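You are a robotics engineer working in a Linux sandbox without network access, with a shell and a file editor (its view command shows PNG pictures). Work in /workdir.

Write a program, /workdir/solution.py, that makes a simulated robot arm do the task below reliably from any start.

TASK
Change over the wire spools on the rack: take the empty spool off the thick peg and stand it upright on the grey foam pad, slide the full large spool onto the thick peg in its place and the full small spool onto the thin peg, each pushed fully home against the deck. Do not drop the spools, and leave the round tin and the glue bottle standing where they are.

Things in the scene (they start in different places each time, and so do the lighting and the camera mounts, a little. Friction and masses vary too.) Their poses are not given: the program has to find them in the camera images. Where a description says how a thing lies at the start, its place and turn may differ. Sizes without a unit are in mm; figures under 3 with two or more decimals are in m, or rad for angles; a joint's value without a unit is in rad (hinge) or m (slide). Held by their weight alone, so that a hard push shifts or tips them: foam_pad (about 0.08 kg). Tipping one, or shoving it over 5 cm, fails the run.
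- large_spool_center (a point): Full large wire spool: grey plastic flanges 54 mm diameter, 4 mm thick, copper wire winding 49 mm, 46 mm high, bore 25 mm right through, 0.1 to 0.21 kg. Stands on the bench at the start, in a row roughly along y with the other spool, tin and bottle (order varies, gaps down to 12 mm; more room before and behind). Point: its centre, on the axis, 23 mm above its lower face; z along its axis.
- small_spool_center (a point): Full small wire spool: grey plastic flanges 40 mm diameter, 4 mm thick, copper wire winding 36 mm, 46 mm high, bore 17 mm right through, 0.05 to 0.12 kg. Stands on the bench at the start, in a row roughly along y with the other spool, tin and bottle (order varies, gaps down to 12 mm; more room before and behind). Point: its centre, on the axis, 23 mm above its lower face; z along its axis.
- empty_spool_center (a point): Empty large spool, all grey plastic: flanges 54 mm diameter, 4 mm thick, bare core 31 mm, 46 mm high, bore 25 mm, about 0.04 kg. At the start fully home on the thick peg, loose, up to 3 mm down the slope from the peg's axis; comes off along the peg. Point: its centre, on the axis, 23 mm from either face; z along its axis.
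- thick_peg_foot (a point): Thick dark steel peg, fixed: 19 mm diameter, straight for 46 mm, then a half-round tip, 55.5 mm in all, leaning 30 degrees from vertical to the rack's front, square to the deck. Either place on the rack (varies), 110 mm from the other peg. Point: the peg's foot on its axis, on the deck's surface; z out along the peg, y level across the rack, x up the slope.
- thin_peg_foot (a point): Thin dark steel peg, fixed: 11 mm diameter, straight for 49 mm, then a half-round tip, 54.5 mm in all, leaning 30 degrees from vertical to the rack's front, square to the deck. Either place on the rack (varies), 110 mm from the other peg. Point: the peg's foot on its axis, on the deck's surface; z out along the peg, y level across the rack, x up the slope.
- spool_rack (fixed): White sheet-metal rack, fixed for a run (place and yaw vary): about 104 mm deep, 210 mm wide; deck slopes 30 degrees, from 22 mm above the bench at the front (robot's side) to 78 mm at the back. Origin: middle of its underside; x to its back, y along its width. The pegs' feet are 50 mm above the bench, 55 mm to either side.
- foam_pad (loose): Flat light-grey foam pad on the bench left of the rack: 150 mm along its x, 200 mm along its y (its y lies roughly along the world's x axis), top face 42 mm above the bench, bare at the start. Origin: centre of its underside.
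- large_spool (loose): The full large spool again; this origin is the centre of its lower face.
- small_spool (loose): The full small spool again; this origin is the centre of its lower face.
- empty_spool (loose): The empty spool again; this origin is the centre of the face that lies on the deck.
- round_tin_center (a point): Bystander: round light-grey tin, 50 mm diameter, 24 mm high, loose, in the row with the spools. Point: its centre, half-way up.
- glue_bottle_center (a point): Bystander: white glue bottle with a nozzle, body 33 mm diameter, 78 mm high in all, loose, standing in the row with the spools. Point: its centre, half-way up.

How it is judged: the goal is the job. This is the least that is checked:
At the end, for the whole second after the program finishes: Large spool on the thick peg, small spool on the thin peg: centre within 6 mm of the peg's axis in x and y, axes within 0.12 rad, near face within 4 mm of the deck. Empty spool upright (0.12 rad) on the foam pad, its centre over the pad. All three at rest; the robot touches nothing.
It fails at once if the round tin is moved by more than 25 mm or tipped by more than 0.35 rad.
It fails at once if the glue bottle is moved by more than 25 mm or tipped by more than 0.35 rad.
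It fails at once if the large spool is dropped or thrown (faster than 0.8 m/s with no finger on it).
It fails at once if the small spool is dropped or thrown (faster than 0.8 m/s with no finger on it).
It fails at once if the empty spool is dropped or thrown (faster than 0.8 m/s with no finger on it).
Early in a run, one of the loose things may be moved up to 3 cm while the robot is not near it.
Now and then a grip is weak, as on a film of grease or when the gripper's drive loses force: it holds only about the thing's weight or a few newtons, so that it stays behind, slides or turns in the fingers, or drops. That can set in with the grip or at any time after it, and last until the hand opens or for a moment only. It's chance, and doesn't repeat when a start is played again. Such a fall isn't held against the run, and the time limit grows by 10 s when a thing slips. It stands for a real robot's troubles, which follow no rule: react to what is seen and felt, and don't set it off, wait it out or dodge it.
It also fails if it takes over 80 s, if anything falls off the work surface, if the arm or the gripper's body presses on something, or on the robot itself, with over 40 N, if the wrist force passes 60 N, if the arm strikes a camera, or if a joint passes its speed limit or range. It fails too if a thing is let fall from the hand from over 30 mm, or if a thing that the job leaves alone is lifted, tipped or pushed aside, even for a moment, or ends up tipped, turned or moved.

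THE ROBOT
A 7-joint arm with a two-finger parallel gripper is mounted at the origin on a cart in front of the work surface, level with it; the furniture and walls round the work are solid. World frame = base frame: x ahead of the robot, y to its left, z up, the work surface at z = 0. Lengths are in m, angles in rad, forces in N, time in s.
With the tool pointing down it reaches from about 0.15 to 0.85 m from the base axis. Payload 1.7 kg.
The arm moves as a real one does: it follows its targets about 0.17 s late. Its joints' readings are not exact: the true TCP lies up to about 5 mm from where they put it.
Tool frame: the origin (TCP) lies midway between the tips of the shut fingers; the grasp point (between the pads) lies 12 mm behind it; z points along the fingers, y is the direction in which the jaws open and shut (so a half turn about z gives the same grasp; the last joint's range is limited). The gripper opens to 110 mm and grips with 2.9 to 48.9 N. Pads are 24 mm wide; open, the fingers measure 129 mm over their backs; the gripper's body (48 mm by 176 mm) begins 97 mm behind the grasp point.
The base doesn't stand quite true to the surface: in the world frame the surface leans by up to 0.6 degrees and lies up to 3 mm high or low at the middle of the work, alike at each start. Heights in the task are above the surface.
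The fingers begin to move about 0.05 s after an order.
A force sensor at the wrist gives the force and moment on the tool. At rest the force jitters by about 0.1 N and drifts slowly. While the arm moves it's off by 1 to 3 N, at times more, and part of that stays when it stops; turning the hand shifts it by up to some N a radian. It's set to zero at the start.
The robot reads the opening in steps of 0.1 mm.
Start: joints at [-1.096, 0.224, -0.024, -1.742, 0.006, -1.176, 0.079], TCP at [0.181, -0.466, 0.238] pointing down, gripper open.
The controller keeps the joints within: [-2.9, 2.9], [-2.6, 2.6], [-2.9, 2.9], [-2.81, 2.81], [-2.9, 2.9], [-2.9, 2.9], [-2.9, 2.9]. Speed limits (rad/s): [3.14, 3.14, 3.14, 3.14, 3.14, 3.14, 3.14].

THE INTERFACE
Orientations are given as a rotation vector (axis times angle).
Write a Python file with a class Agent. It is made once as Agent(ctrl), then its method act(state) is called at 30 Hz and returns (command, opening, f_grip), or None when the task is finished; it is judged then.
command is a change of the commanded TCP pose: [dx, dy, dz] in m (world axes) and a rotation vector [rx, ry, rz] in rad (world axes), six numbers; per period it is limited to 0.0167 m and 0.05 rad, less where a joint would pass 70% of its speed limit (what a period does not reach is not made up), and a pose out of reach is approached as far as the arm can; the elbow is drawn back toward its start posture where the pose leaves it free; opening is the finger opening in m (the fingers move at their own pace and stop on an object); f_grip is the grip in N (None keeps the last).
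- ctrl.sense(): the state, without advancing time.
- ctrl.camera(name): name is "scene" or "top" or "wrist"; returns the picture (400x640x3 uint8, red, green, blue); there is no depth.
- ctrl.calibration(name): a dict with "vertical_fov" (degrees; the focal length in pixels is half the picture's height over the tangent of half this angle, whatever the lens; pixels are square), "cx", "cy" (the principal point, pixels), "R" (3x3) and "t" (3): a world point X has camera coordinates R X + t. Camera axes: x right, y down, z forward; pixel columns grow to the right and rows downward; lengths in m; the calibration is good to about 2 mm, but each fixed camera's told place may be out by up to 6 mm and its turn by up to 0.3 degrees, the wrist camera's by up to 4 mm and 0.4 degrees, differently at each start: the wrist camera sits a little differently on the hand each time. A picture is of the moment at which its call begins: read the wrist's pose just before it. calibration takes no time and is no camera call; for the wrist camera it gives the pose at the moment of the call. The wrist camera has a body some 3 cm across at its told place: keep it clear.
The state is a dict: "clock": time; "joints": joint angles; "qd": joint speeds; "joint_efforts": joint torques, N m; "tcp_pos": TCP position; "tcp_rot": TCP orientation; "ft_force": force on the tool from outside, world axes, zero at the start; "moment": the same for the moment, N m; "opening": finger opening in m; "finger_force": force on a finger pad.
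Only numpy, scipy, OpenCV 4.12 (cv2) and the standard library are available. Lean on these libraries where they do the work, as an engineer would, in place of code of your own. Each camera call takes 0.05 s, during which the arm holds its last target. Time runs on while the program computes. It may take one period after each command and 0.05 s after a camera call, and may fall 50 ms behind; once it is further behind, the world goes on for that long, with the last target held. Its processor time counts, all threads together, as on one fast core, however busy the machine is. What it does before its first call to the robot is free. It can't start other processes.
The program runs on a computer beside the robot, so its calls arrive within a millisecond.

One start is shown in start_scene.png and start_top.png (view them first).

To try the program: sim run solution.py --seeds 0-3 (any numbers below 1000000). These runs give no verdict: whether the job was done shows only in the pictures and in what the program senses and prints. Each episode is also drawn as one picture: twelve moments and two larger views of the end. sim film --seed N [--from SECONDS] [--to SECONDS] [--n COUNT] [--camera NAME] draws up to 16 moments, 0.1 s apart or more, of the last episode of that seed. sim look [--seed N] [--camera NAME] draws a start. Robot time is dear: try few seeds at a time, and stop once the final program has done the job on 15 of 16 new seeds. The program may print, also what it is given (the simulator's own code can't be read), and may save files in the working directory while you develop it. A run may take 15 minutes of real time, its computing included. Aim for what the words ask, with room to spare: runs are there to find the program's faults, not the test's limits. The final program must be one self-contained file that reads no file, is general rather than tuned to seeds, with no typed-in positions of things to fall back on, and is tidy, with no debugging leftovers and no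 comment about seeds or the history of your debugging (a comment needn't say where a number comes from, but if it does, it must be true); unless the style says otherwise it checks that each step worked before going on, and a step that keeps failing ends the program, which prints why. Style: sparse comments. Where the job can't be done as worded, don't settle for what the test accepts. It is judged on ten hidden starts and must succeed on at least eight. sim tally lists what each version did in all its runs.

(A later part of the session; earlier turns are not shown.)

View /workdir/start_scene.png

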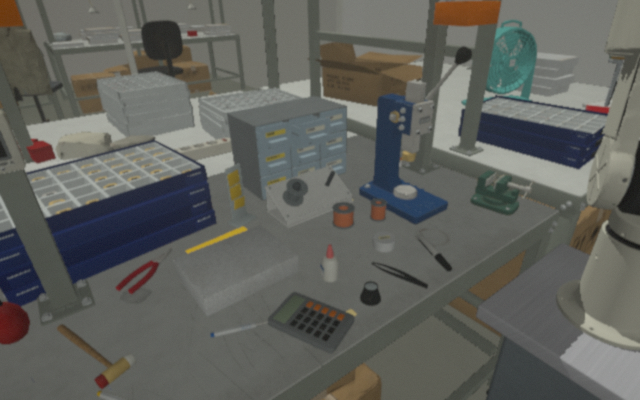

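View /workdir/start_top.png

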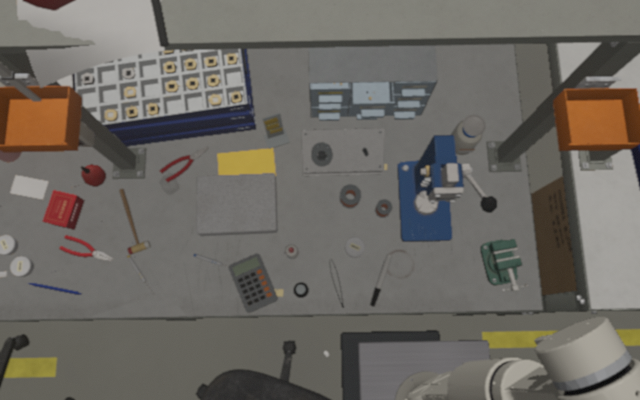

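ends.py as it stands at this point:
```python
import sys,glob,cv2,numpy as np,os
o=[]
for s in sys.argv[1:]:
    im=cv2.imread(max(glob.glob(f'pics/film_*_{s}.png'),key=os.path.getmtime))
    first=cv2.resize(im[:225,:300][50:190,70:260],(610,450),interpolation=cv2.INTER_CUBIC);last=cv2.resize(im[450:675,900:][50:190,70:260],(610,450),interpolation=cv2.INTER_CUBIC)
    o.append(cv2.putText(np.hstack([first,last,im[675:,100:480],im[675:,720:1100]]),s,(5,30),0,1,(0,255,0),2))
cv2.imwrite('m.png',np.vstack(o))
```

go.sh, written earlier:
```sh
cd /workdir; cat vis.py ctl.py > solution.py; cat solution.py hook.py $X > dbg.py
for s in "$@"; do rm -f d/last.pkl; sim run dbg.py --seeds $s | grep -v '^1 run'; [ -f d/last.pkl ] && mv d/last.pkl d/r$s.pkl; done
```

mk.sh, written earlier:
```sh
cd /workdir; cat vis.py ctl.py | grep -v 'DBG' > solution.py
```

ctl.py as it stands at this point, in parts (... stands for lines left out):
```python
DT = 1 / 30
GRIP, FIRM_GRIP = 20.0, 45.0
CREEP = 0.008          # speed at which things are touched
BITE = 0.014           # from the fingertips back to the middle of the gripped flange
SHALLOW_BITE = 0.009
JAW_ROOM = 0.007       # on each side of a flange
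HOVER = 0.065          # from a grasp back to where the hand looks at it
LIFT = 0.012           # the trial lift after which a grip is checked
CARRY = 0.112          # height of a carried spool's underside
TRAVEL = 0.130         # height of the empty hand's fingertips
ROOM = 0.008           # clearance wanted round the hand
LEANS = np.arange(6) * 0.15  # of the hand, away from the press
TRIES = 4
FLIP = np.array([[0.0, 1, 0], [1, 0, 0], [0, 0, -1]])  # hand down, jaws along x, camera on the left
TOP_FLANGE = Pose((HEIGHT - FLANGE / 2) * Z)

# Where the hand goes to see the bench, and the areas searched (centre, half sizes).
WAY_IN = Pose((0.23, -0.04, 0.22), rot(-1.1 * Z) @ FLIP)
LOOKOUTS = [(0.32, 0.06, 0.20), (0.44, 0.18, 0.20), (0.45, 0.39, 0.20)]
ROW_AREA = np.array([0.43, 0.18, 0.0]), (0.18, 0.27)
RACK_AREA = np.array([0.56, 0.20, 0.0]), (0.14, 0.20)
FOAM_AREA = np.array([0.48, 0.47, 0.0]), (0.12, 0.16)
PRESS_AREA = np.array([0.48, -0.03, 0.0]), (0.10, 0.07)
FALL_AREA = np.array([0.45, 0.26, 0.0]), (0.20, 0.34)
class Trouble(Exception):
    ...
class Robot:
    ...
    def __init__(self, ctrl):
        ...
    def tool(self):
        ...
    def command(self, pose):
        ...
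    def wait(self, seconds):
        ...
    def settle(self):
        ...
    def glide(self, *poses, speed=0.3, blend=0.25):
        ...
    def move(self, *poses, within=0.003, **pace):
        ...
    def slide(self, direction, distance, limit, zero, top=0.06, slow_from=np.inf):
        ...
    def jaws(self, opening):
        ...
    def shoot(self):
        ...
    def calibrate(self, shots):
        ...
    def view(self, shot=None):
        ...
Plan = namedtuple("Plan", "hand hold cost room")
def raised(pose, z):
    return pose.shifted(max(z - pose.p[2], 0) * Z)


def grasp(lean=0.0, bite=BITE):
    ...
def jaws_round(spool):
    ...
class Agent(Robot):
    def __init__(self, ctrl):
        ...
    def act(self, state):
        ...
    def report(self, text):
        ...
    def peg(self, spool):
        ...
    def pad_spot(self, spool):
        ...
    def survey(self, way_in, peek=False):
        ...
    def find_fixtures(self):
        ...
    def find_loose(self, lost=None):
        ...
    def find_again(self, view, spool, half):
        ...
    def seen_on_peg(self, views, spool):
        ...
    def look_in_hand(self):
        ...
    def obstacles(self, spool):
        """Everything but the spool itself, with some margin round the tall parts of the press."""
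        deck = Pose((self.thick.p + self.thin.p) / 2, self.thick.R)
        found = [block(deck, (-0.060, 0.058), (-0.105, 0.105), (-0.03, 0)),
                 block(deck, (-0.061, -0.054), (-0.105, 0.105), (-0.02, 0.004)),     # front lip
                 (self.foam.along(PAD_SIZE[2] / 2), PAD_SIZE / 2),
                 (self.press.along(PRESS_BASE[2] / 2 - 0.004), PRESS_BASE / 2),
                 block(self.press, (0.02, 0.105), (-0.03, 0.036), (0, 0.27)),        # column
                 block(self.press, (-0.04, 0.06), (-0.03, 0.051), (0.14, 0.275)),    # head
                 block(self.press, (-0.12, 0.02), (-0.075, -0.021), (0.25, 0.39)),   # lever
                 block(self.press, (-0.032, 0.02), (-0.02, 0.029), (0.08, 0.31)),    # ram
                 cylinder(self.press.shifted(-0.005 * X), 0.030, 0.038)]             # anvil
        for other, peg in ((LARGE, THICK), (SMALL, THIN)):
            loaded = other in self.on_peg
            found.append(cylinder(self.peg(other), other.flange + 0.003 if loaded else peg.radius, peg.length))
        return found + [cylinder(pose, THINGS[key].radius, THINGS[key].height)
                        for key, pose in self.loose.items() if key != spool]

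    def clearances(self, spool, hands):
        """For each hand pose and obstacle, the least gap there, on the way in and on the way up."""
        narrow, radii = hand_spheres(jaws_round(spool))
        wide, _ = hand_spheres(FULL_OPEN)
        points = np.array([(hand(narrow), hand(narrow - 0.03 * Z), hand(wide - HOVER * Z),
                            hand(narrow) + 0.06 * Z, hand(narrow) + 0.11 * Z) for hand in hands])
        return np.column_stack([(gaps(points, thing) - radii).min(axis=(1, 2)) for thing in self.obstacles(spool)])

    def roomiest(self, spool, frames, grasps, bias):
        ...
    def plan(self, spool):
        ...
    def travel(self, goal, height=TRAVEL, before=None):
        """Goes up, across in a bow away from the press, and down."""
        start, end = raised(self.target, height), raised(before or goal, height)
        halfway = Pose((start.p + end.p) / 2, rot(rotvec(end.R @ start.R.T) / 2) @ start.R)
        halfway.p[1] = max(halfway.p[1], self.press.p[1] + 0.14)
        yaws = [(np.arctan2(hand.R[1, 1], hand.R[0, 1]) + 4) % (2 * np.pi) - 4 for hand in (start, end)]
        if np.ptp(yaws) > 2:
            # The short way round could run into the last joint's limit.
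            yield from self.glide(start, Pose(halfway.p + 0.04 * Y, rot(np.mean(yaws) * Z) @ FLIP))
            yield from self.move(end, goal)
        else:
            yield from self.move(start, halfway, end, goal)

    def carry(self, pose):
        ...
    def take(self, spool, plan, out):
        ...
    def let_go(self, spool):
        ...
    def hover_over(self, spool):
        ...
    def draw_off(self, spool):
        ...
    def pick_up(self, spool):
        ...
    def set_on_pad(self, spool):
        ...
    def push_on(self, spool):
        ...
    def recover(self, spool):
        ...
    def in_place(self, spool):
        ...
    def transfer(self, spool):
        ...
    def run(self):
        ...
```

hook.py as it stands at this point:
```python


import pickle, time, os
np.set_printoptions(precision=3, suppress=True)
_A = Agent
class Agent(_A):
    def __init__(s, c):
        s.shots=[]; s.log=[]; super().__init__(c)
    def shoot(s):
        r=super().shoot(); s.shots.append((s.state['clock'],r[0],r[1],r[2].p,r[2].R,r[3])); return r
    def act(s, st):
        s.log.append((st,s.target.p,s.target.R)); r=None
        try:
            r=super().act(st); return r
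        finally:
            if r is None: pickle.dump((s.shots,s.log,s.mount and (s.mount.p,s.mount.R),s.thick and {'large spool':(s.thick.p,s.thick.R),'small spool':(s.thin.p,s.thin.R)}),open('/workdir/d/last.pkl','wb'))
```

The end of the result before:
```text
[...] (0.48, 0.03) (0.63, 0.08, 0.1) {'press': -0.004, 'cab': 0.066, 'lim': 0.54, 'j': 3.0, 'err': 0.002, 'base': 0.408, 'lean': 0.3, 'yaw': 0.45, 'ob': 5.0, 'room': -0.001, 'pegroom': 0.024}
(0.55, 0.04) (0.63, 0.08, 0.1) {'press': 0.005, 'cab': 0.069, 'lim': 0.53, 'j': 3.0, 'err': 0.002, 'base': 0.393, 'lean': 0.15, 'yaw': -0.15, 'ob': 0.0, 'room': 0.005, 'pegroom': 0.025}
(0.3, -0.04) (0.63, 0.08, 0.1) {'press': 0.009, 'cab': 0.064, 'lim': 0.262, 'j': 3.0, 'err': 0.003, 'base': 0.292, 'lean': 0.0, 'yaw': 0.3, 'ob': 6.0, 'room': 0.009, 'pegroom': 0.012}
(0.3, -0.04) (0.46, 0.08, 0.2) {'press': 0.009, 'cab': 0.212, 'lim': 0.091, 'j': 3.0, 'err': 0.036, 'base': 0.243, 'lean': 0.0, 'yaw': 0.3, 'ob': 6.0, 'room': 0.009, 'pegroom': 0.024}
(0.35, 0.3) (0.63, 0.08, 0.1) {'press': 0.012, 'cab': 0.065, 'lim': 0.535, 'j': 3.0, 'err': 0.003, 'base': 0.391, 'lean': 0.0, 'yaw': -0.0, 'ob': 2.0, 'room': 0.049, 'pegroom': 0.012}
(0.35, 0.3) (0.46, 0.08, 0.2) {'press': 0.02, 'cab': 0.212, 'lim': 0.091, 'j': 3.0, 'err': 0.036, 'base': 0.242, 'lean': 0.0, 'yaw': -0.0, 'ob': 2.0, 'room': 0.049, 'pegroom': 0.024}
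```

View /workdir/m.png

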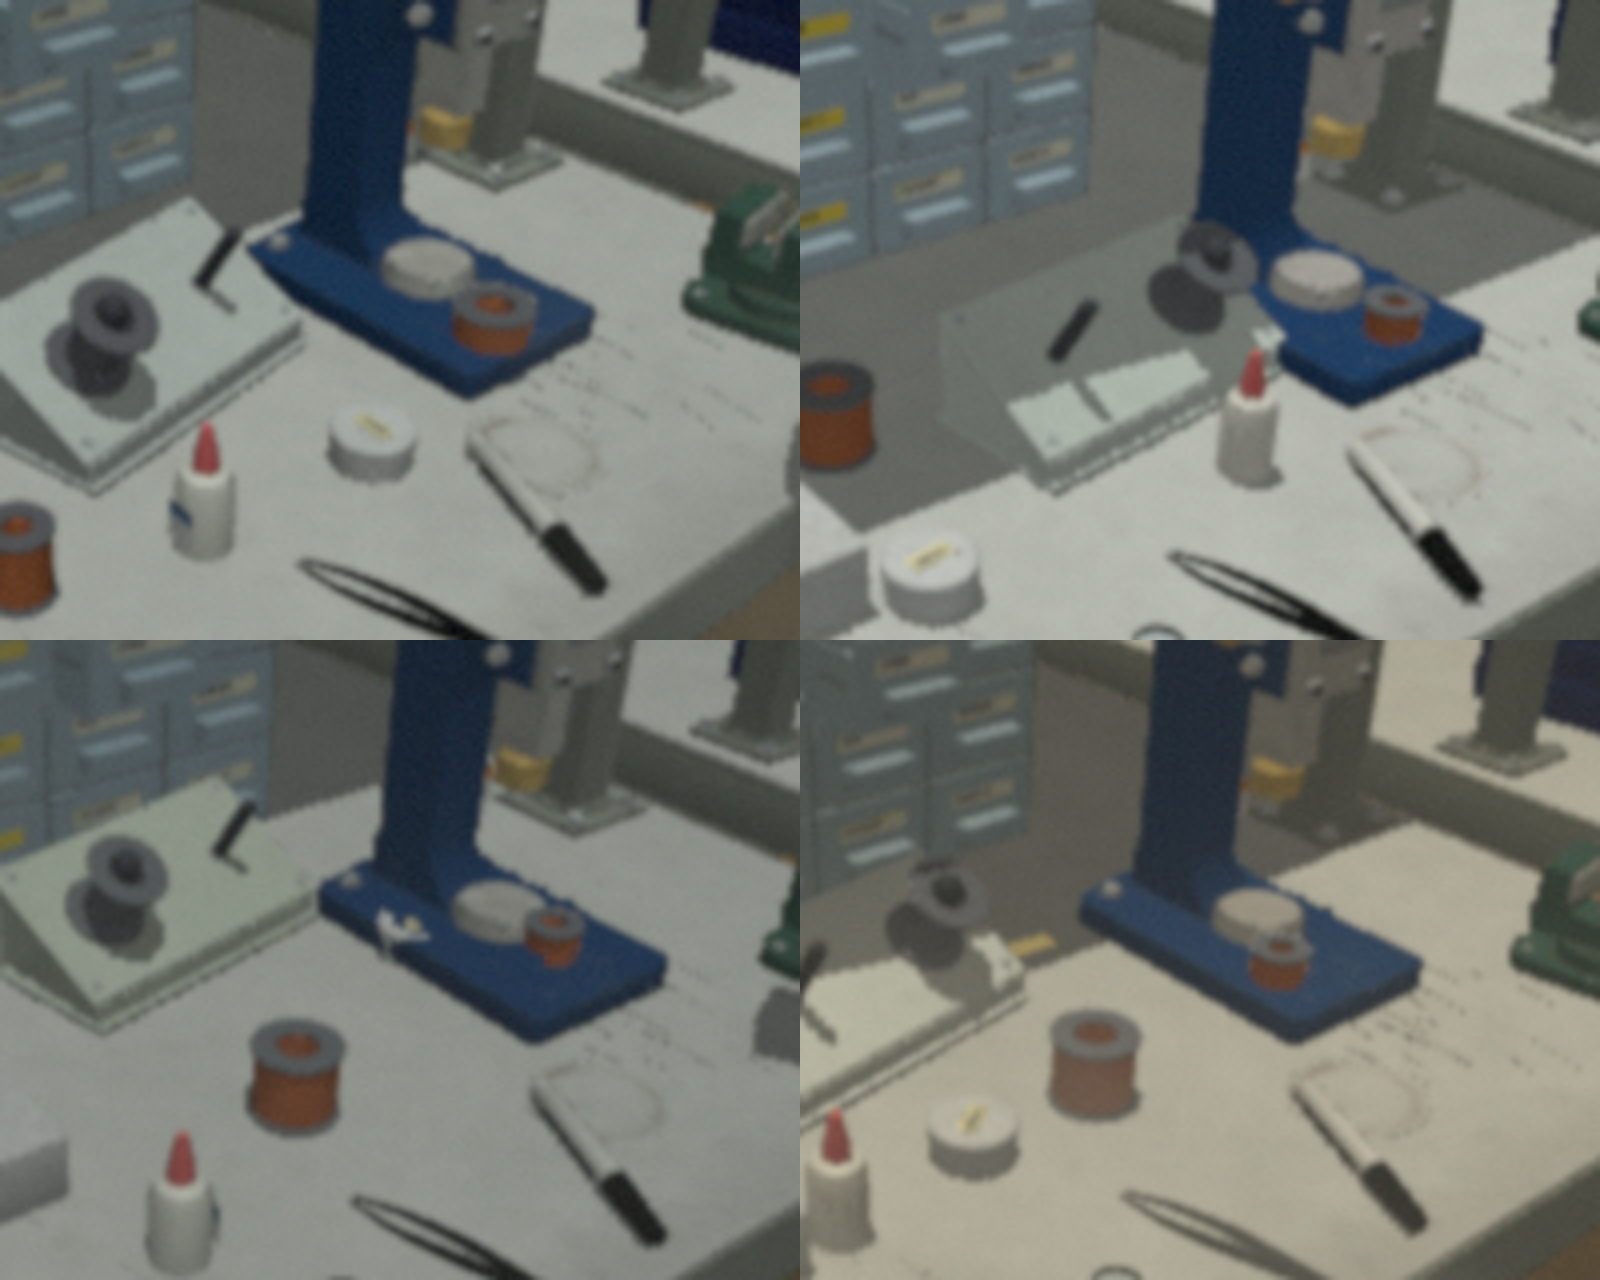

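```bash
cd /workdir; python3 - <<'E'
s=open('ctl.py').read()
s=s.replace('''    return pose.shifted(max(z - pose.p[2], 0) * Z)
''','''    """A hand pose lifted to a height: straight up out of the row, then back along its own axis."""
    pose = pose.shifted(max(min(z, ROW_TOP) - pose.p[2], 0) * Z)
    return pose.along(max(z - pose.p[2], 0) / min(pose.R[2, 2], -0.5))
''')
s=s.replace("ROOM = 0.008 ","ROW_TOP = 0.090        # fingertip height at which a held spool is above its neighbours\nROOM = 0.008 ")
s=s.replace('''            yield from self.glide(start, Pose(halfway''','''            yield from self.glide(up, start, Pose(halfway''').replace("self.move(start, halfway, end, goal)","self.move(up, start, halfway, end, goal)")
s=s.replace("start, end = raised(self.target, height), raised(before or goal, height)","up, start, end = raised(self.target, ROW_TOP), raised(self.target, height), raised(before or goal, height)")
s=s.replace('''                 block(self.press, (-0.04, 0.06), (-0.03, 0.051), (0.14, 0.275)),    # head
''','''                 block(self.press, (-0.042, 0.06), (-0.03, 0.037), (0.14, 0.275)),   # head
                 block(self.press, (-0.025, 0.04), (0, 0.051), (0.19, 0.27)),        # its side screws
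''')
s=s.replace('''hand(wide - HOVER * Z),
                            hand(narrow) + 0.06 * Z, hand(narrow) + 0.11 * Z) for hand in hands])''','''hand(wide - HOVER * Z),
                            hand(wide - 0.11 * Z), raised(hand, ROW_TOP)(narrow), raised(hand, TRAVEL)(narrow))
                           for hand in hands])''')
open('ctl.py','w').write(s)
E
sed -i 's/ob\[4:8\]/ob[4:9]/' mock.py; bash mk.sh; python3 mock.py st | cut -c1-200
```

```text
{'press': np.float64(0.02030680967963328), 'cab': np.float64(0.22034906834201345), 'lim': np.float64(0.4696841897217965), 'j': 3, 'err': np.float64(0.0005331626372341853), 'base': np.float64(0.2394661
(0.42, -0.02) (0.63, 0.08, 0.1) {'press': 0.005, 'cab': 0.065, 'lim': 0.283, 'j': 3.0, 'err': 0.002, 'base': 0.312, 'lean': 0.3, 'yaw': 0.9, 'ob': 8.0, 'room': 0.003, 'pegroom': 0.018}
(0.42, -0.02) (0.46, 0.08, 0.2) {'press': 0.006, 'cab': 0.212, 'lim': 0.143, 'j': 3.0, 'err': 0.002, 'base': 0.239, 'lean': 0.3, 'yaw': 0.9, 'ob': 8.0, 'room': 0.003, 'pegroom': 0.018}
(0.435, -0.02) (0.63, 0.08, 0.1) {'press': -0.001, 'cab': 0.066, 'lim': 0.055, 'j': 3.0, 'err': 0.002, 'base': 0.227, 'lean': 0.75, 'yaw': 0.9, 'ob': 8.0, 'room': -0.005, 'pegroom': 0.021}
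(0.435, -0.02) (0.46, 0.08, 0.2) {'press': -0.001, 'cab': 0.212, 'lim': 0.134, 'j': 3.0, 'err': 0.003, 'base': 0.248, 'lean': 0.6, 'yaw': 0.9, 'ob': 8.0, 'room': -0.005, 'pegroom': 0.02}
(0.425, -0.04) (0.63, 0.08, 0.1) {'press': 0.002, 'cab': 0.067, 'lim': 0.1, 'j': 3.0, 'err': 0.002, 'base': 0.231, 'lean': 0.6, 'yaw': 0.9, 'ob': 8.0, 'room': -0.001, 'pegroom': 0.02}
(0.425, -0.04) (0.46, 0.08, 0.2) {'press': 0.002, 'cab': 0.212, 'lim': 0.1, 'j': 3.0, 'err': 0.003, 'base': 0.231, 'lean': 0.6, 'yaw': 0.9, 'ob': 8.0, 'room': -0.001, 'pegroom': 0.02}
(0.425, 0.01) (0.63, 0.08, 0.1) {'press': 0.011, 'cab': 0.065, 'lim': 0.406, 'j': 3.0, 'err': 0.002, 'base': 0.367, 'lean': 0.15, 'yaw': 0.75, 'ob': 3.0, 'room': 0.009, 'pegroom': 0.018}
(0.45, 0.02) (0.63, 0.08, 0.1) {'press': 0.01, 'cab': 0.066, 'lim': 0.5, 'j': 3.0, 'err': 0.002, 'base': 0.405, 'lean': 0.3, 'yaw': 0.3, 'ob': 3.0, 'room': 0.007, 'pegroom': 0.018}
(0.48, 0.03) (0.63, 0.08, 0.1) {'press': 0.008, 'cab': 0.066, 'lim': 0.547, 'j': 3.0, 'err': 0.002, 'base': 0.408, 'lean': 0.3, 'yaw': 0.15, 'ob': 3.0, 'room': 0.007, 'pegroom': 0.018}
(0.55, 0.04) (0.63, 0.08, 0.1) {'press': 0.009, 'cab': 0.069, 'lim': 0.53, 'j': 3.0, 'err': 0.002, 'base': 0.393, 'lean': 0.15, 'yaw': -0.15, 'ob': 0.0, 'room': 0.005, 'pegroom': 0.02}
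(0.3, -0.04) (0.63, 0.08, 0.1) {'press': 0.009, 'cab': 0.064, 'lim': 0.262, 'j': 3.0, 'err': 0.003, 'base': 0.292, 'lean': 0.0, 'yaw': 0.3, 'ob': 7.0, 'room': 0.009, 'pegroom': 0.013}
(0.3, -0.04) (0.46, 0.08, 0.2) {'press': 0.009, 'cab': 0.212, 'lim': 0.091, 'j': 3.0, 'err': 0.036, 'base': 0.243, 'lean': 0.0, 'yaw': 0.3, 'ob': 7.0, 'room': 0.009, 'pegroom': 0.017}
(0.35, 0.3) (0.63, 0.08, 0.1) {'press': 0.013, 'cab': 0.065, 'lim': 0.535, 'j': 3.0, 'err': 0.003, 'base': 0.391, 'lean': 0.0, 'yaw': -0.0, 'ob': 2.0, 'room': 0.049, 'pegroom': 0.013}
(0.35, 0.3) (0.46, 0.08, 0.2) {'press': 0.02, 'cab': 0.212, 'lim': 0.091, 'j': 3.0, 'err': 0.036, 'base': 0.242, 'lean': 0.0, 'yaw': -0.0, 'ob': 2.0, 'room': 0.049, 'pegroom': 0.017}
```

```bash
cd /workdir; python3 - <<'E'
s=open('ctl.py').read()
s=s.replace('''                 block(self.press, (-0.032, 0.02), (-0.02, 0.029), (0.08, 0.31)),    # ram
''','''                 cylinder(self.press.shifted((-0.007, 0.002, 0.08)), 0.022, 0.23),   # ram
''')
open('ctl.py','w').write(s)
s=open('hook.py').read()
s=s.replace("if r is None: pickle","if r is None or len(s.log)%450==449 and os.path.exists('/workdir/d/often'): pickle")
open('hook.py','w').write(s)
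E
bash mk.sh; bash go.sh 221 227 238 263 | grep -v 'in hand\|DBG down'| cut -c1-150; python3 ends.py 221 227 238 263
```

View /workdir/m.png

```text
seed 221: ran (52.26 s, 2.89 s of it while the program computed)
  peaks (forces smoothed over 0.04 s; joint_speed as a share of its limit): {'wrist_N': 16.4, 'joint_speed': 0.63}
  printed:
      7.1 s  DBG foam [ 0.472  0.497 -0.002] 0.90
      7.1 s  DBG press [ 0.496 -0.027  0.   ] -0.000 0.90
      7.1 s  DBG plan empty spool x [-0.208  0.978  0.   ] z [ 0.489  0.104 -0.866] 16.2 #10
     11.8 s  DBG rack [0.523 0.233 0.048] 0.210 -1 0.74
     11.8 s  DBG plan empty spool x [-0.208  0.978  0.   ] z [ 0.489  0.104 -0.866] 17.1 #10
     21.6 s  DBG again empty spool [ 0.425 -0.273 -0.064] 0.62
     21.6 s  The empty spool is in place.
     26.0 s  DBG large spool [ 0.418 -0.007  0.001] False [0.48, 0.31, 0.22, 0.19]
     26.0 s  DBG small spool [0.441 0.358 0.001] False [0.6, 0.29, 0.29, 0.22]
     26.0 s  DBG bottle [0.397 0.25  0.001] False [0.6, 0.27, 0.26, 0.23]
     26.0 s  DBG tin [ 0.392  0.123 -0.005] False [0.59, 0.44, 0.4, 0.34]
     26.0 s  DBG empty spool [0.472 0.511 0.038] False [0.69]
     26.0 s  DBG plan large spool x [-0.539  0.788 -0.296] z [ 0.167 -0.244 -0.955] 7.2 #5
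     26.0 s  DBG plan small spool x [0. 1. 0.] z [ 0.  0. -1.] 13.7 #27
     26.0 s  DBG plan small spool x [0. 1. 0.] z [ 0.  0. -1.] 13.7 #27
     29.5 s  DBG again small spool [ 0.362  0.29  -0.279] 0.63
     29.5 s  DBG plan small spool x [0. 1. 0.] z [ 0.  0. -1.] 13.7 #27
     38.1 s  DBG home [ 0.326 -0.497 -1.9  ]
     39.5 s  DBG on peg [-3.113 -0.043 -1.515] 0.90
     39.5 s  The small spool is in place.
     39.5 s  DBG plan large spool x [-0.539  0.788 -0.296] z [ 0.167 -0.244 -0.955] 7.2 #5
     41.9 s  DBG again large spool [-0.102  0.73  -0.177] 0.51
     41.9 s  DBG plan large spool x [-0.539  0.788 -0.296] z [ 0.167 -0.244 -0.955] 7.7 #5
     49.5 s  DBG home [ 0.33  -0.447 -1.382]
     50.9 s  DBG on peg [-0.367 -0.942 -1.741] 0.89
     50.9 s  The large spool is in place.
seed 221 drawn, picture: /workdir/pics/film_32_221.png
seed 227: ran (54.81 s, 2.98 s of it while the program computed)
  peaks (forces smoothed over 0.04 s; joint_speed as a share of its limit): {'wrist_N': 16.95, 'joint_speed': 0.42}
  printed:
      7.1 s  DBG foam [ 0.463  0.478 -0.002] 0.44
      7.1 s  DBG press [ 0.495 -0.038  0.   ] -0.000 0.44
      7.1 s  DBG plan empty spool x [-0.098  0.995  0.   ] z [ 0.498  0.049 -0.866] 17.3 #10
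     11.3 s  DBG rack [0.497 0.086 0.048] 0.097 1 0.70
     11.3 s  DBG plan empty spool x [-0.097  0.995  0.   ] z [ 0.498  0.048 -0.866] 16.8 #10
     21.7 s  DBG again empty spool [ 0.607  0.681 -0.354] 0.63
     21.7 s  The empty spool is in place.
     26.1 s  DBG large spool [ 0.543  0.316 -0.002] False [0.69, 0.28, 0.24, 0.18]
     26.1 s  DBG small spool [ 0.426 -0.028 -0.002] False [0.53, 0.36, 0.3, 0.23]
     26.1 s  DBG bottle [0.39  0.132 0.002] False [0.53, 0.3, 0.29, 0.24]
     26.1 s  DBG tin [ 0.401  0.343 -0.003] False [0.51, 0.46, 0.41, 0.27]
     26.1 s  DBG empty spool [0.463 0.493 0.043] False [0.63]
     26.1 s  DBG plan large spool x [0. 1. 0.] z [ 0.  0. -1.] 16.5 #26
     26.1 s  DBG plan small spool x [-0.705  0.56  -0.435] z [ 0.341 -0.27  -0.9  ] 4.5 #3
     26.1 s  DBG plan large spool x [0. 1. 0.] z [ 0.  0. -1.] 16.5 #26
     29.8 s  DBG again large spool [ 0.232 -0.038 -0.067] 0.68
     29.8 s  DBG plan large spool x [0. 1. 0.] z [ 0.  0. -1.] 16.5 #26
     38.6 s  DBG home [ 0.29  -0.738 -0.108]
     40.1 s  DBG on peg [-1.364 -0.839 -0.313] 0.88
     40.1 s  The large spool is in place.
     40.1 s  DBG plan small spool x [-0.705  0.56  -0.435] z [ 0.341 -0.27  -0.9  ] 4.5 #3
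     41.9 s  DBG again small spool [ 0.607 -0.944 -0.151] 0.51
     41.9 s  DBG plan small spool x [-0.705  0.56  -0.435] z [ 0.341 -0.27  -0.9  ] 4.3 #3
     51.4 s  DBG home [ 0.233 -0.66   0.413]
     53.5 s  DBG on peg [-0.589 -1.793 -0.432] 0.82
     53.5 s  The small spool is in place.
seed 227 drawn, picture: /workdir/pics/film_33_227.png
seed 238: stopped at 80.00 s: out of time (80.0 s, 16.7 s of it while the program computed)
  peaks (forces smoothed over 0.04 s; joint_speed as a share of its limit): {'wrist_N': 11.71, 'joint_speed': 0.45}
  printed:
      7.1 s  DBG foam [ 0.54   0.453 -0.003] 0.73
      7.1 s  DBG press [ 0.496 -0.024  0.   ] -0.000 0.73
      7.1 s  DBG plan empty spool x [-0.185  0.983  0.   ] z [ 0.491  0.092 -0.866] 16.0 #10
     12.0 s  DBG rack [0.613 0.205 0.048] 0.187 -1 0.69
     12.0 s  DBG plan empty spool x [-0.186  0.983  0.   ] z [ 0.491  0.093 -0.866] 16.9 #10
     21.5 s  DBG again empty spool [ 0.43  -0.358  0.153] 0.65
     21.5 s  The empty spool is in place.
     25.7 s  DBG large spool [ 0.432  0.195 -0.   ] False [0.62, 0.26, 0.21, 0.15]
     25.7 s  DBG small spool [ 0.447 -0.029 -0.004] False [0.49, 0.34, 0.24, 0.21]
     25.7 s  DBG bottle [0.371 0.321 0.003] False [0.62, 0.32, 0.26, 0.22]
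     25.7 s  DBG tin [ 0.495 -0.026  0.006] False [0.45, 0.45, 0.33, 0.31]
     25.7 s  DBG empty spool [0.54  0.468 0.042] False [0.65]
     25.7 s  DBG plan large spool x [0. 1. 0.] z [ 0.  0. -1.] 16.5 #26
     25.7 s  DBG plan small spool x [-0.573  0.455 -0.682] z [ 0.534 -0.424 -0.732] -7.6 #8
     25.7 s  DBG plan large spool x [0. 1. 0.] z [ 0.  0. -1.] 16.5 #26
     28.9 s  DBG again large spool [ 0.942 -0.065 -0.202] 0.57
     28.9 s  DBG plan large spool x [0. 1. 0.] z [ 0.  0. -1.] 16.5 #26
     37.8 s  DBG home [ 0.196 -0.711 -2.871]
     39.1 s  DBG on peg [-1.3   -0.456 -2.444] 0.87
     39.1 s  The large spool is in place.
     39.1 s  DBG plan small spool x [-0.573  0.455 -0.682] z [ 0.534 -0.424 -0.732] -7.6 #8
     39.1 s  Recovering: there is no room to grip the small spool.
     42.0 s  DBG on peg [-2.466 -1.22   0.519] 0.15
     42.0 s  DBG again small spool [-20. -20.   0.] 0.00
     48.2 s  DBG on peg [-2.464 -1.285 -5.483] 0.10
     48.2 s  DBG small spool [ 0.446 -0.029 -0.003] False [0.48, 0.24, 0.21, 0.32, 0.28, 0.25, 0.29, 0.22, 0.15, 0.32, 0.29, 0.23]
     48.2 s  DBG bottle [0.371 0.321 0.003] False [0.6, 0.28, 0.24, 0.24]
     48.2 s  DBG tin [ 0.496 -0.026  0.005] False [0.45, 0.34, 0.32, 0.26]
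     48.2 s  DBG empty spool [0.54  0.467 0.043] False [0.65]
     48.2 s  DBG plan small spool x [-0.573  0.455 -0.682] z [ 0.534 -0.424 -0.732] -7.4 #8
     48.2 s  Recovering: there is no room to grip the small spool.
     54.7 s  DBG on peg [-3.391 -0.607  0.091] 0.09
     54.7 s  DBG again small spool [24.462 17.36   0.011] 0.10
     58.7 s  DBG on peg [-2.226 -1.48   0.595] 0.11
     58.7 s  DBG small spool [ 0.447 -0.029 -0.004] False [0.49, 0.25, 0.23, 0.33, 0.25, 0.25, 0.32, 0.19, 0.15, 0.28, 0.27, 0.25]
     58.7 s  DBG bottle [0.371 0.321 0.002] False [0.59, 0.28, 0.25, 0.24]
     58.7 s  DBG tin [ 0.495 -0.026  0.006] False [0.46, 0.35, 0.33, 0.26]
     58.7 s  DBG empty spool [0.54  0.467 0.043] False [0.65]
     58.7 s  DBG plan small spool x [-0.573  0.455 -0.682] z [ 0.534 -0.424 -0.732] -7.7 #8
     58.7 s  Recovering: there is no room to grip the small spool.
     65.0 s  DBG on peg [-1.5 -0.  -0. ] 0.00
     65.0 s  DBG again small spool [-20. -20.   0.] 0.00
     68.9 s  DBG on peg [-2.296 -1.211 -0.305] 0.09
     68.9 s  DBG small spool [ 0.447 -0.029 -0.003] False [0.48, 0.24, 0.22, 0.32, 0.28, 0.26, 0.32, 0.22, 0.17, 0.32, 0.29, 0.28]
     68.9 s  DBG bottle [0.371 0.321 0.003] False [0.61, 0.27, 0.25, 0.25]
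     68.9 s  DBG tin [ 0.495 -0.026  0.006] False [0.45, 0.32, 0.32, 0.25]
     68.9 s  DBG empty spool [0.54  0.467 0.043] False [0.64]
     68.9 s  DBG plan small spool x [-0.573  0.455 -0.682] z [ 0.534 -0.424 -0.732] -7.6 #8
     68.9 s  Recovering: there is no room to grip the small spool.
     75.2 s  DBG on peg [-3.352 -0.547  0.068] 0.09
     75.2 s  DBG again small spool [24.466 17.086  0.011] 0.11
     79.1 s  DBG on peg [-2.272 -1.28  -0.142] 0.09
     79.1 s  DBG small spool [ 0.446 -0.029 -0.003] False [0.48, 0.26, 0.23, 0.38, 0.26, 0.25, 0.29, 0.2, 0.16, 0.28, 0.27, 0.26]
     79.1 s  DBG bottle [0.371 0.321 0.003] False [0.61, 0.28, 0.23, 0.22]
     79.1 s  DBG tin [ 0.495 -0.026  0.006] False [0.45, 0.34, 0.34, 0.26]
     79.1 s  DBG empty spool [0.54  0.467 0.043] False [0.67]
     79.1 s  Giving up: the small spool could not be moved in 4 tries.
seed 238 drawn, picture: /workdir/pics/film_34_238.png
seed 263: ran (51.63 s, 2.89 s of it while the program computed)
  peaks (forces smoothed over 0.04 s; joint_speed as a share of its limit): {'wrist_N': 14.93, 'joint_speed': 0.43}
  printed:
      7.1 s  DBG foam [ 0.493  0.493 -0.003] 0.81
      7.1 s  DBG press [ 0.497 -0.027  0.   ] -0.000 0.81
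      7.1 s  DBG plan empty spool x [-0.166  0.986  0.   ] z [ 0.493  0.083 -0.866] 16.3 #10
     11.7 s  DBG rack [0.58  0.188 0.047] 0.165 1 0.70
     11.7 s  DBG plan empty spool x [-0.165  0.986  0.   ] z [ 0.493  0.082 -0.866] 16.5 #10
     21.8 s  DBG again empty spool [ 0.641 -0.138 -0.104] 0.67
     21.8 s  The empty spool is in place.
     26.1 s  DBG large spool [0.433 0.173 0.   ] False [0.61, 0.28, 0.27, 0.22]
     26.1 s  DBG small spool [0.439 0.01  0.001] False [0.57, 0.3, 0.29, 0.29]
     26.1 s  DBG bottle [0.418 0.362 0.   ] False [0.45, 0.33, 0.29, 0.19]
     26.1 s  DBG tin [ 0.431  0.264 -0.002] False [0.61, 0.46, 0.4, 0.35]
     26.1 s  DBG empty spool [0.495 0.509 0.037] False [0.7]
     26.1 s  DBG plan large spool x [0. 1. 0.] z [ 0.  0. -1.] 16.2 #26
     26.1 s  DBG plan small spool x [-0.416  0.86  -0.296] z [ 0.129 -0.266 -0.955] 8.4 #3
     26.1 s  DBG plan large spool x [0. 1. 0.] z [ 0.  0. -1.] 16.2 #26
     29.1 s  DBG again large spool [ 0.202 -0.304 -0.258] 0.65
     29.1 s  DBG plan large spool x [0. 1. 0.] z [ 0.  0. -1.] 16.2 #26
     37.7 s  DBG home [ 0.155  0.123 -0.913]
     39.1 s  DBG on peg [-1.668  0.418 -0.359] 0.86
     39.1 s  The large spool is in place.
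     39.1 s  DBG plan small spool x [-0.416  0.86  -0.296] z [ 0.129 -0.266 -0.955] 8.4 #3
     41.3 s  DBG again small spool [-0.222  0.025 -0.147] 0.48
     41.3 s  DBG plan small spool x [-0.416  0.86  -0.296] z [ 0.129 -0.266 -0.955] 8.3 #3
     48.8 s  DBG home [ 0.482 -0.696  0.722]
     50.3 s  DBG on peg [-1.381 -1.766 -0.982] 0.81
     50.3 s  The small spool is in place.
seed 263 drawn, picture: /workdir/pics/film_35_263.png
```

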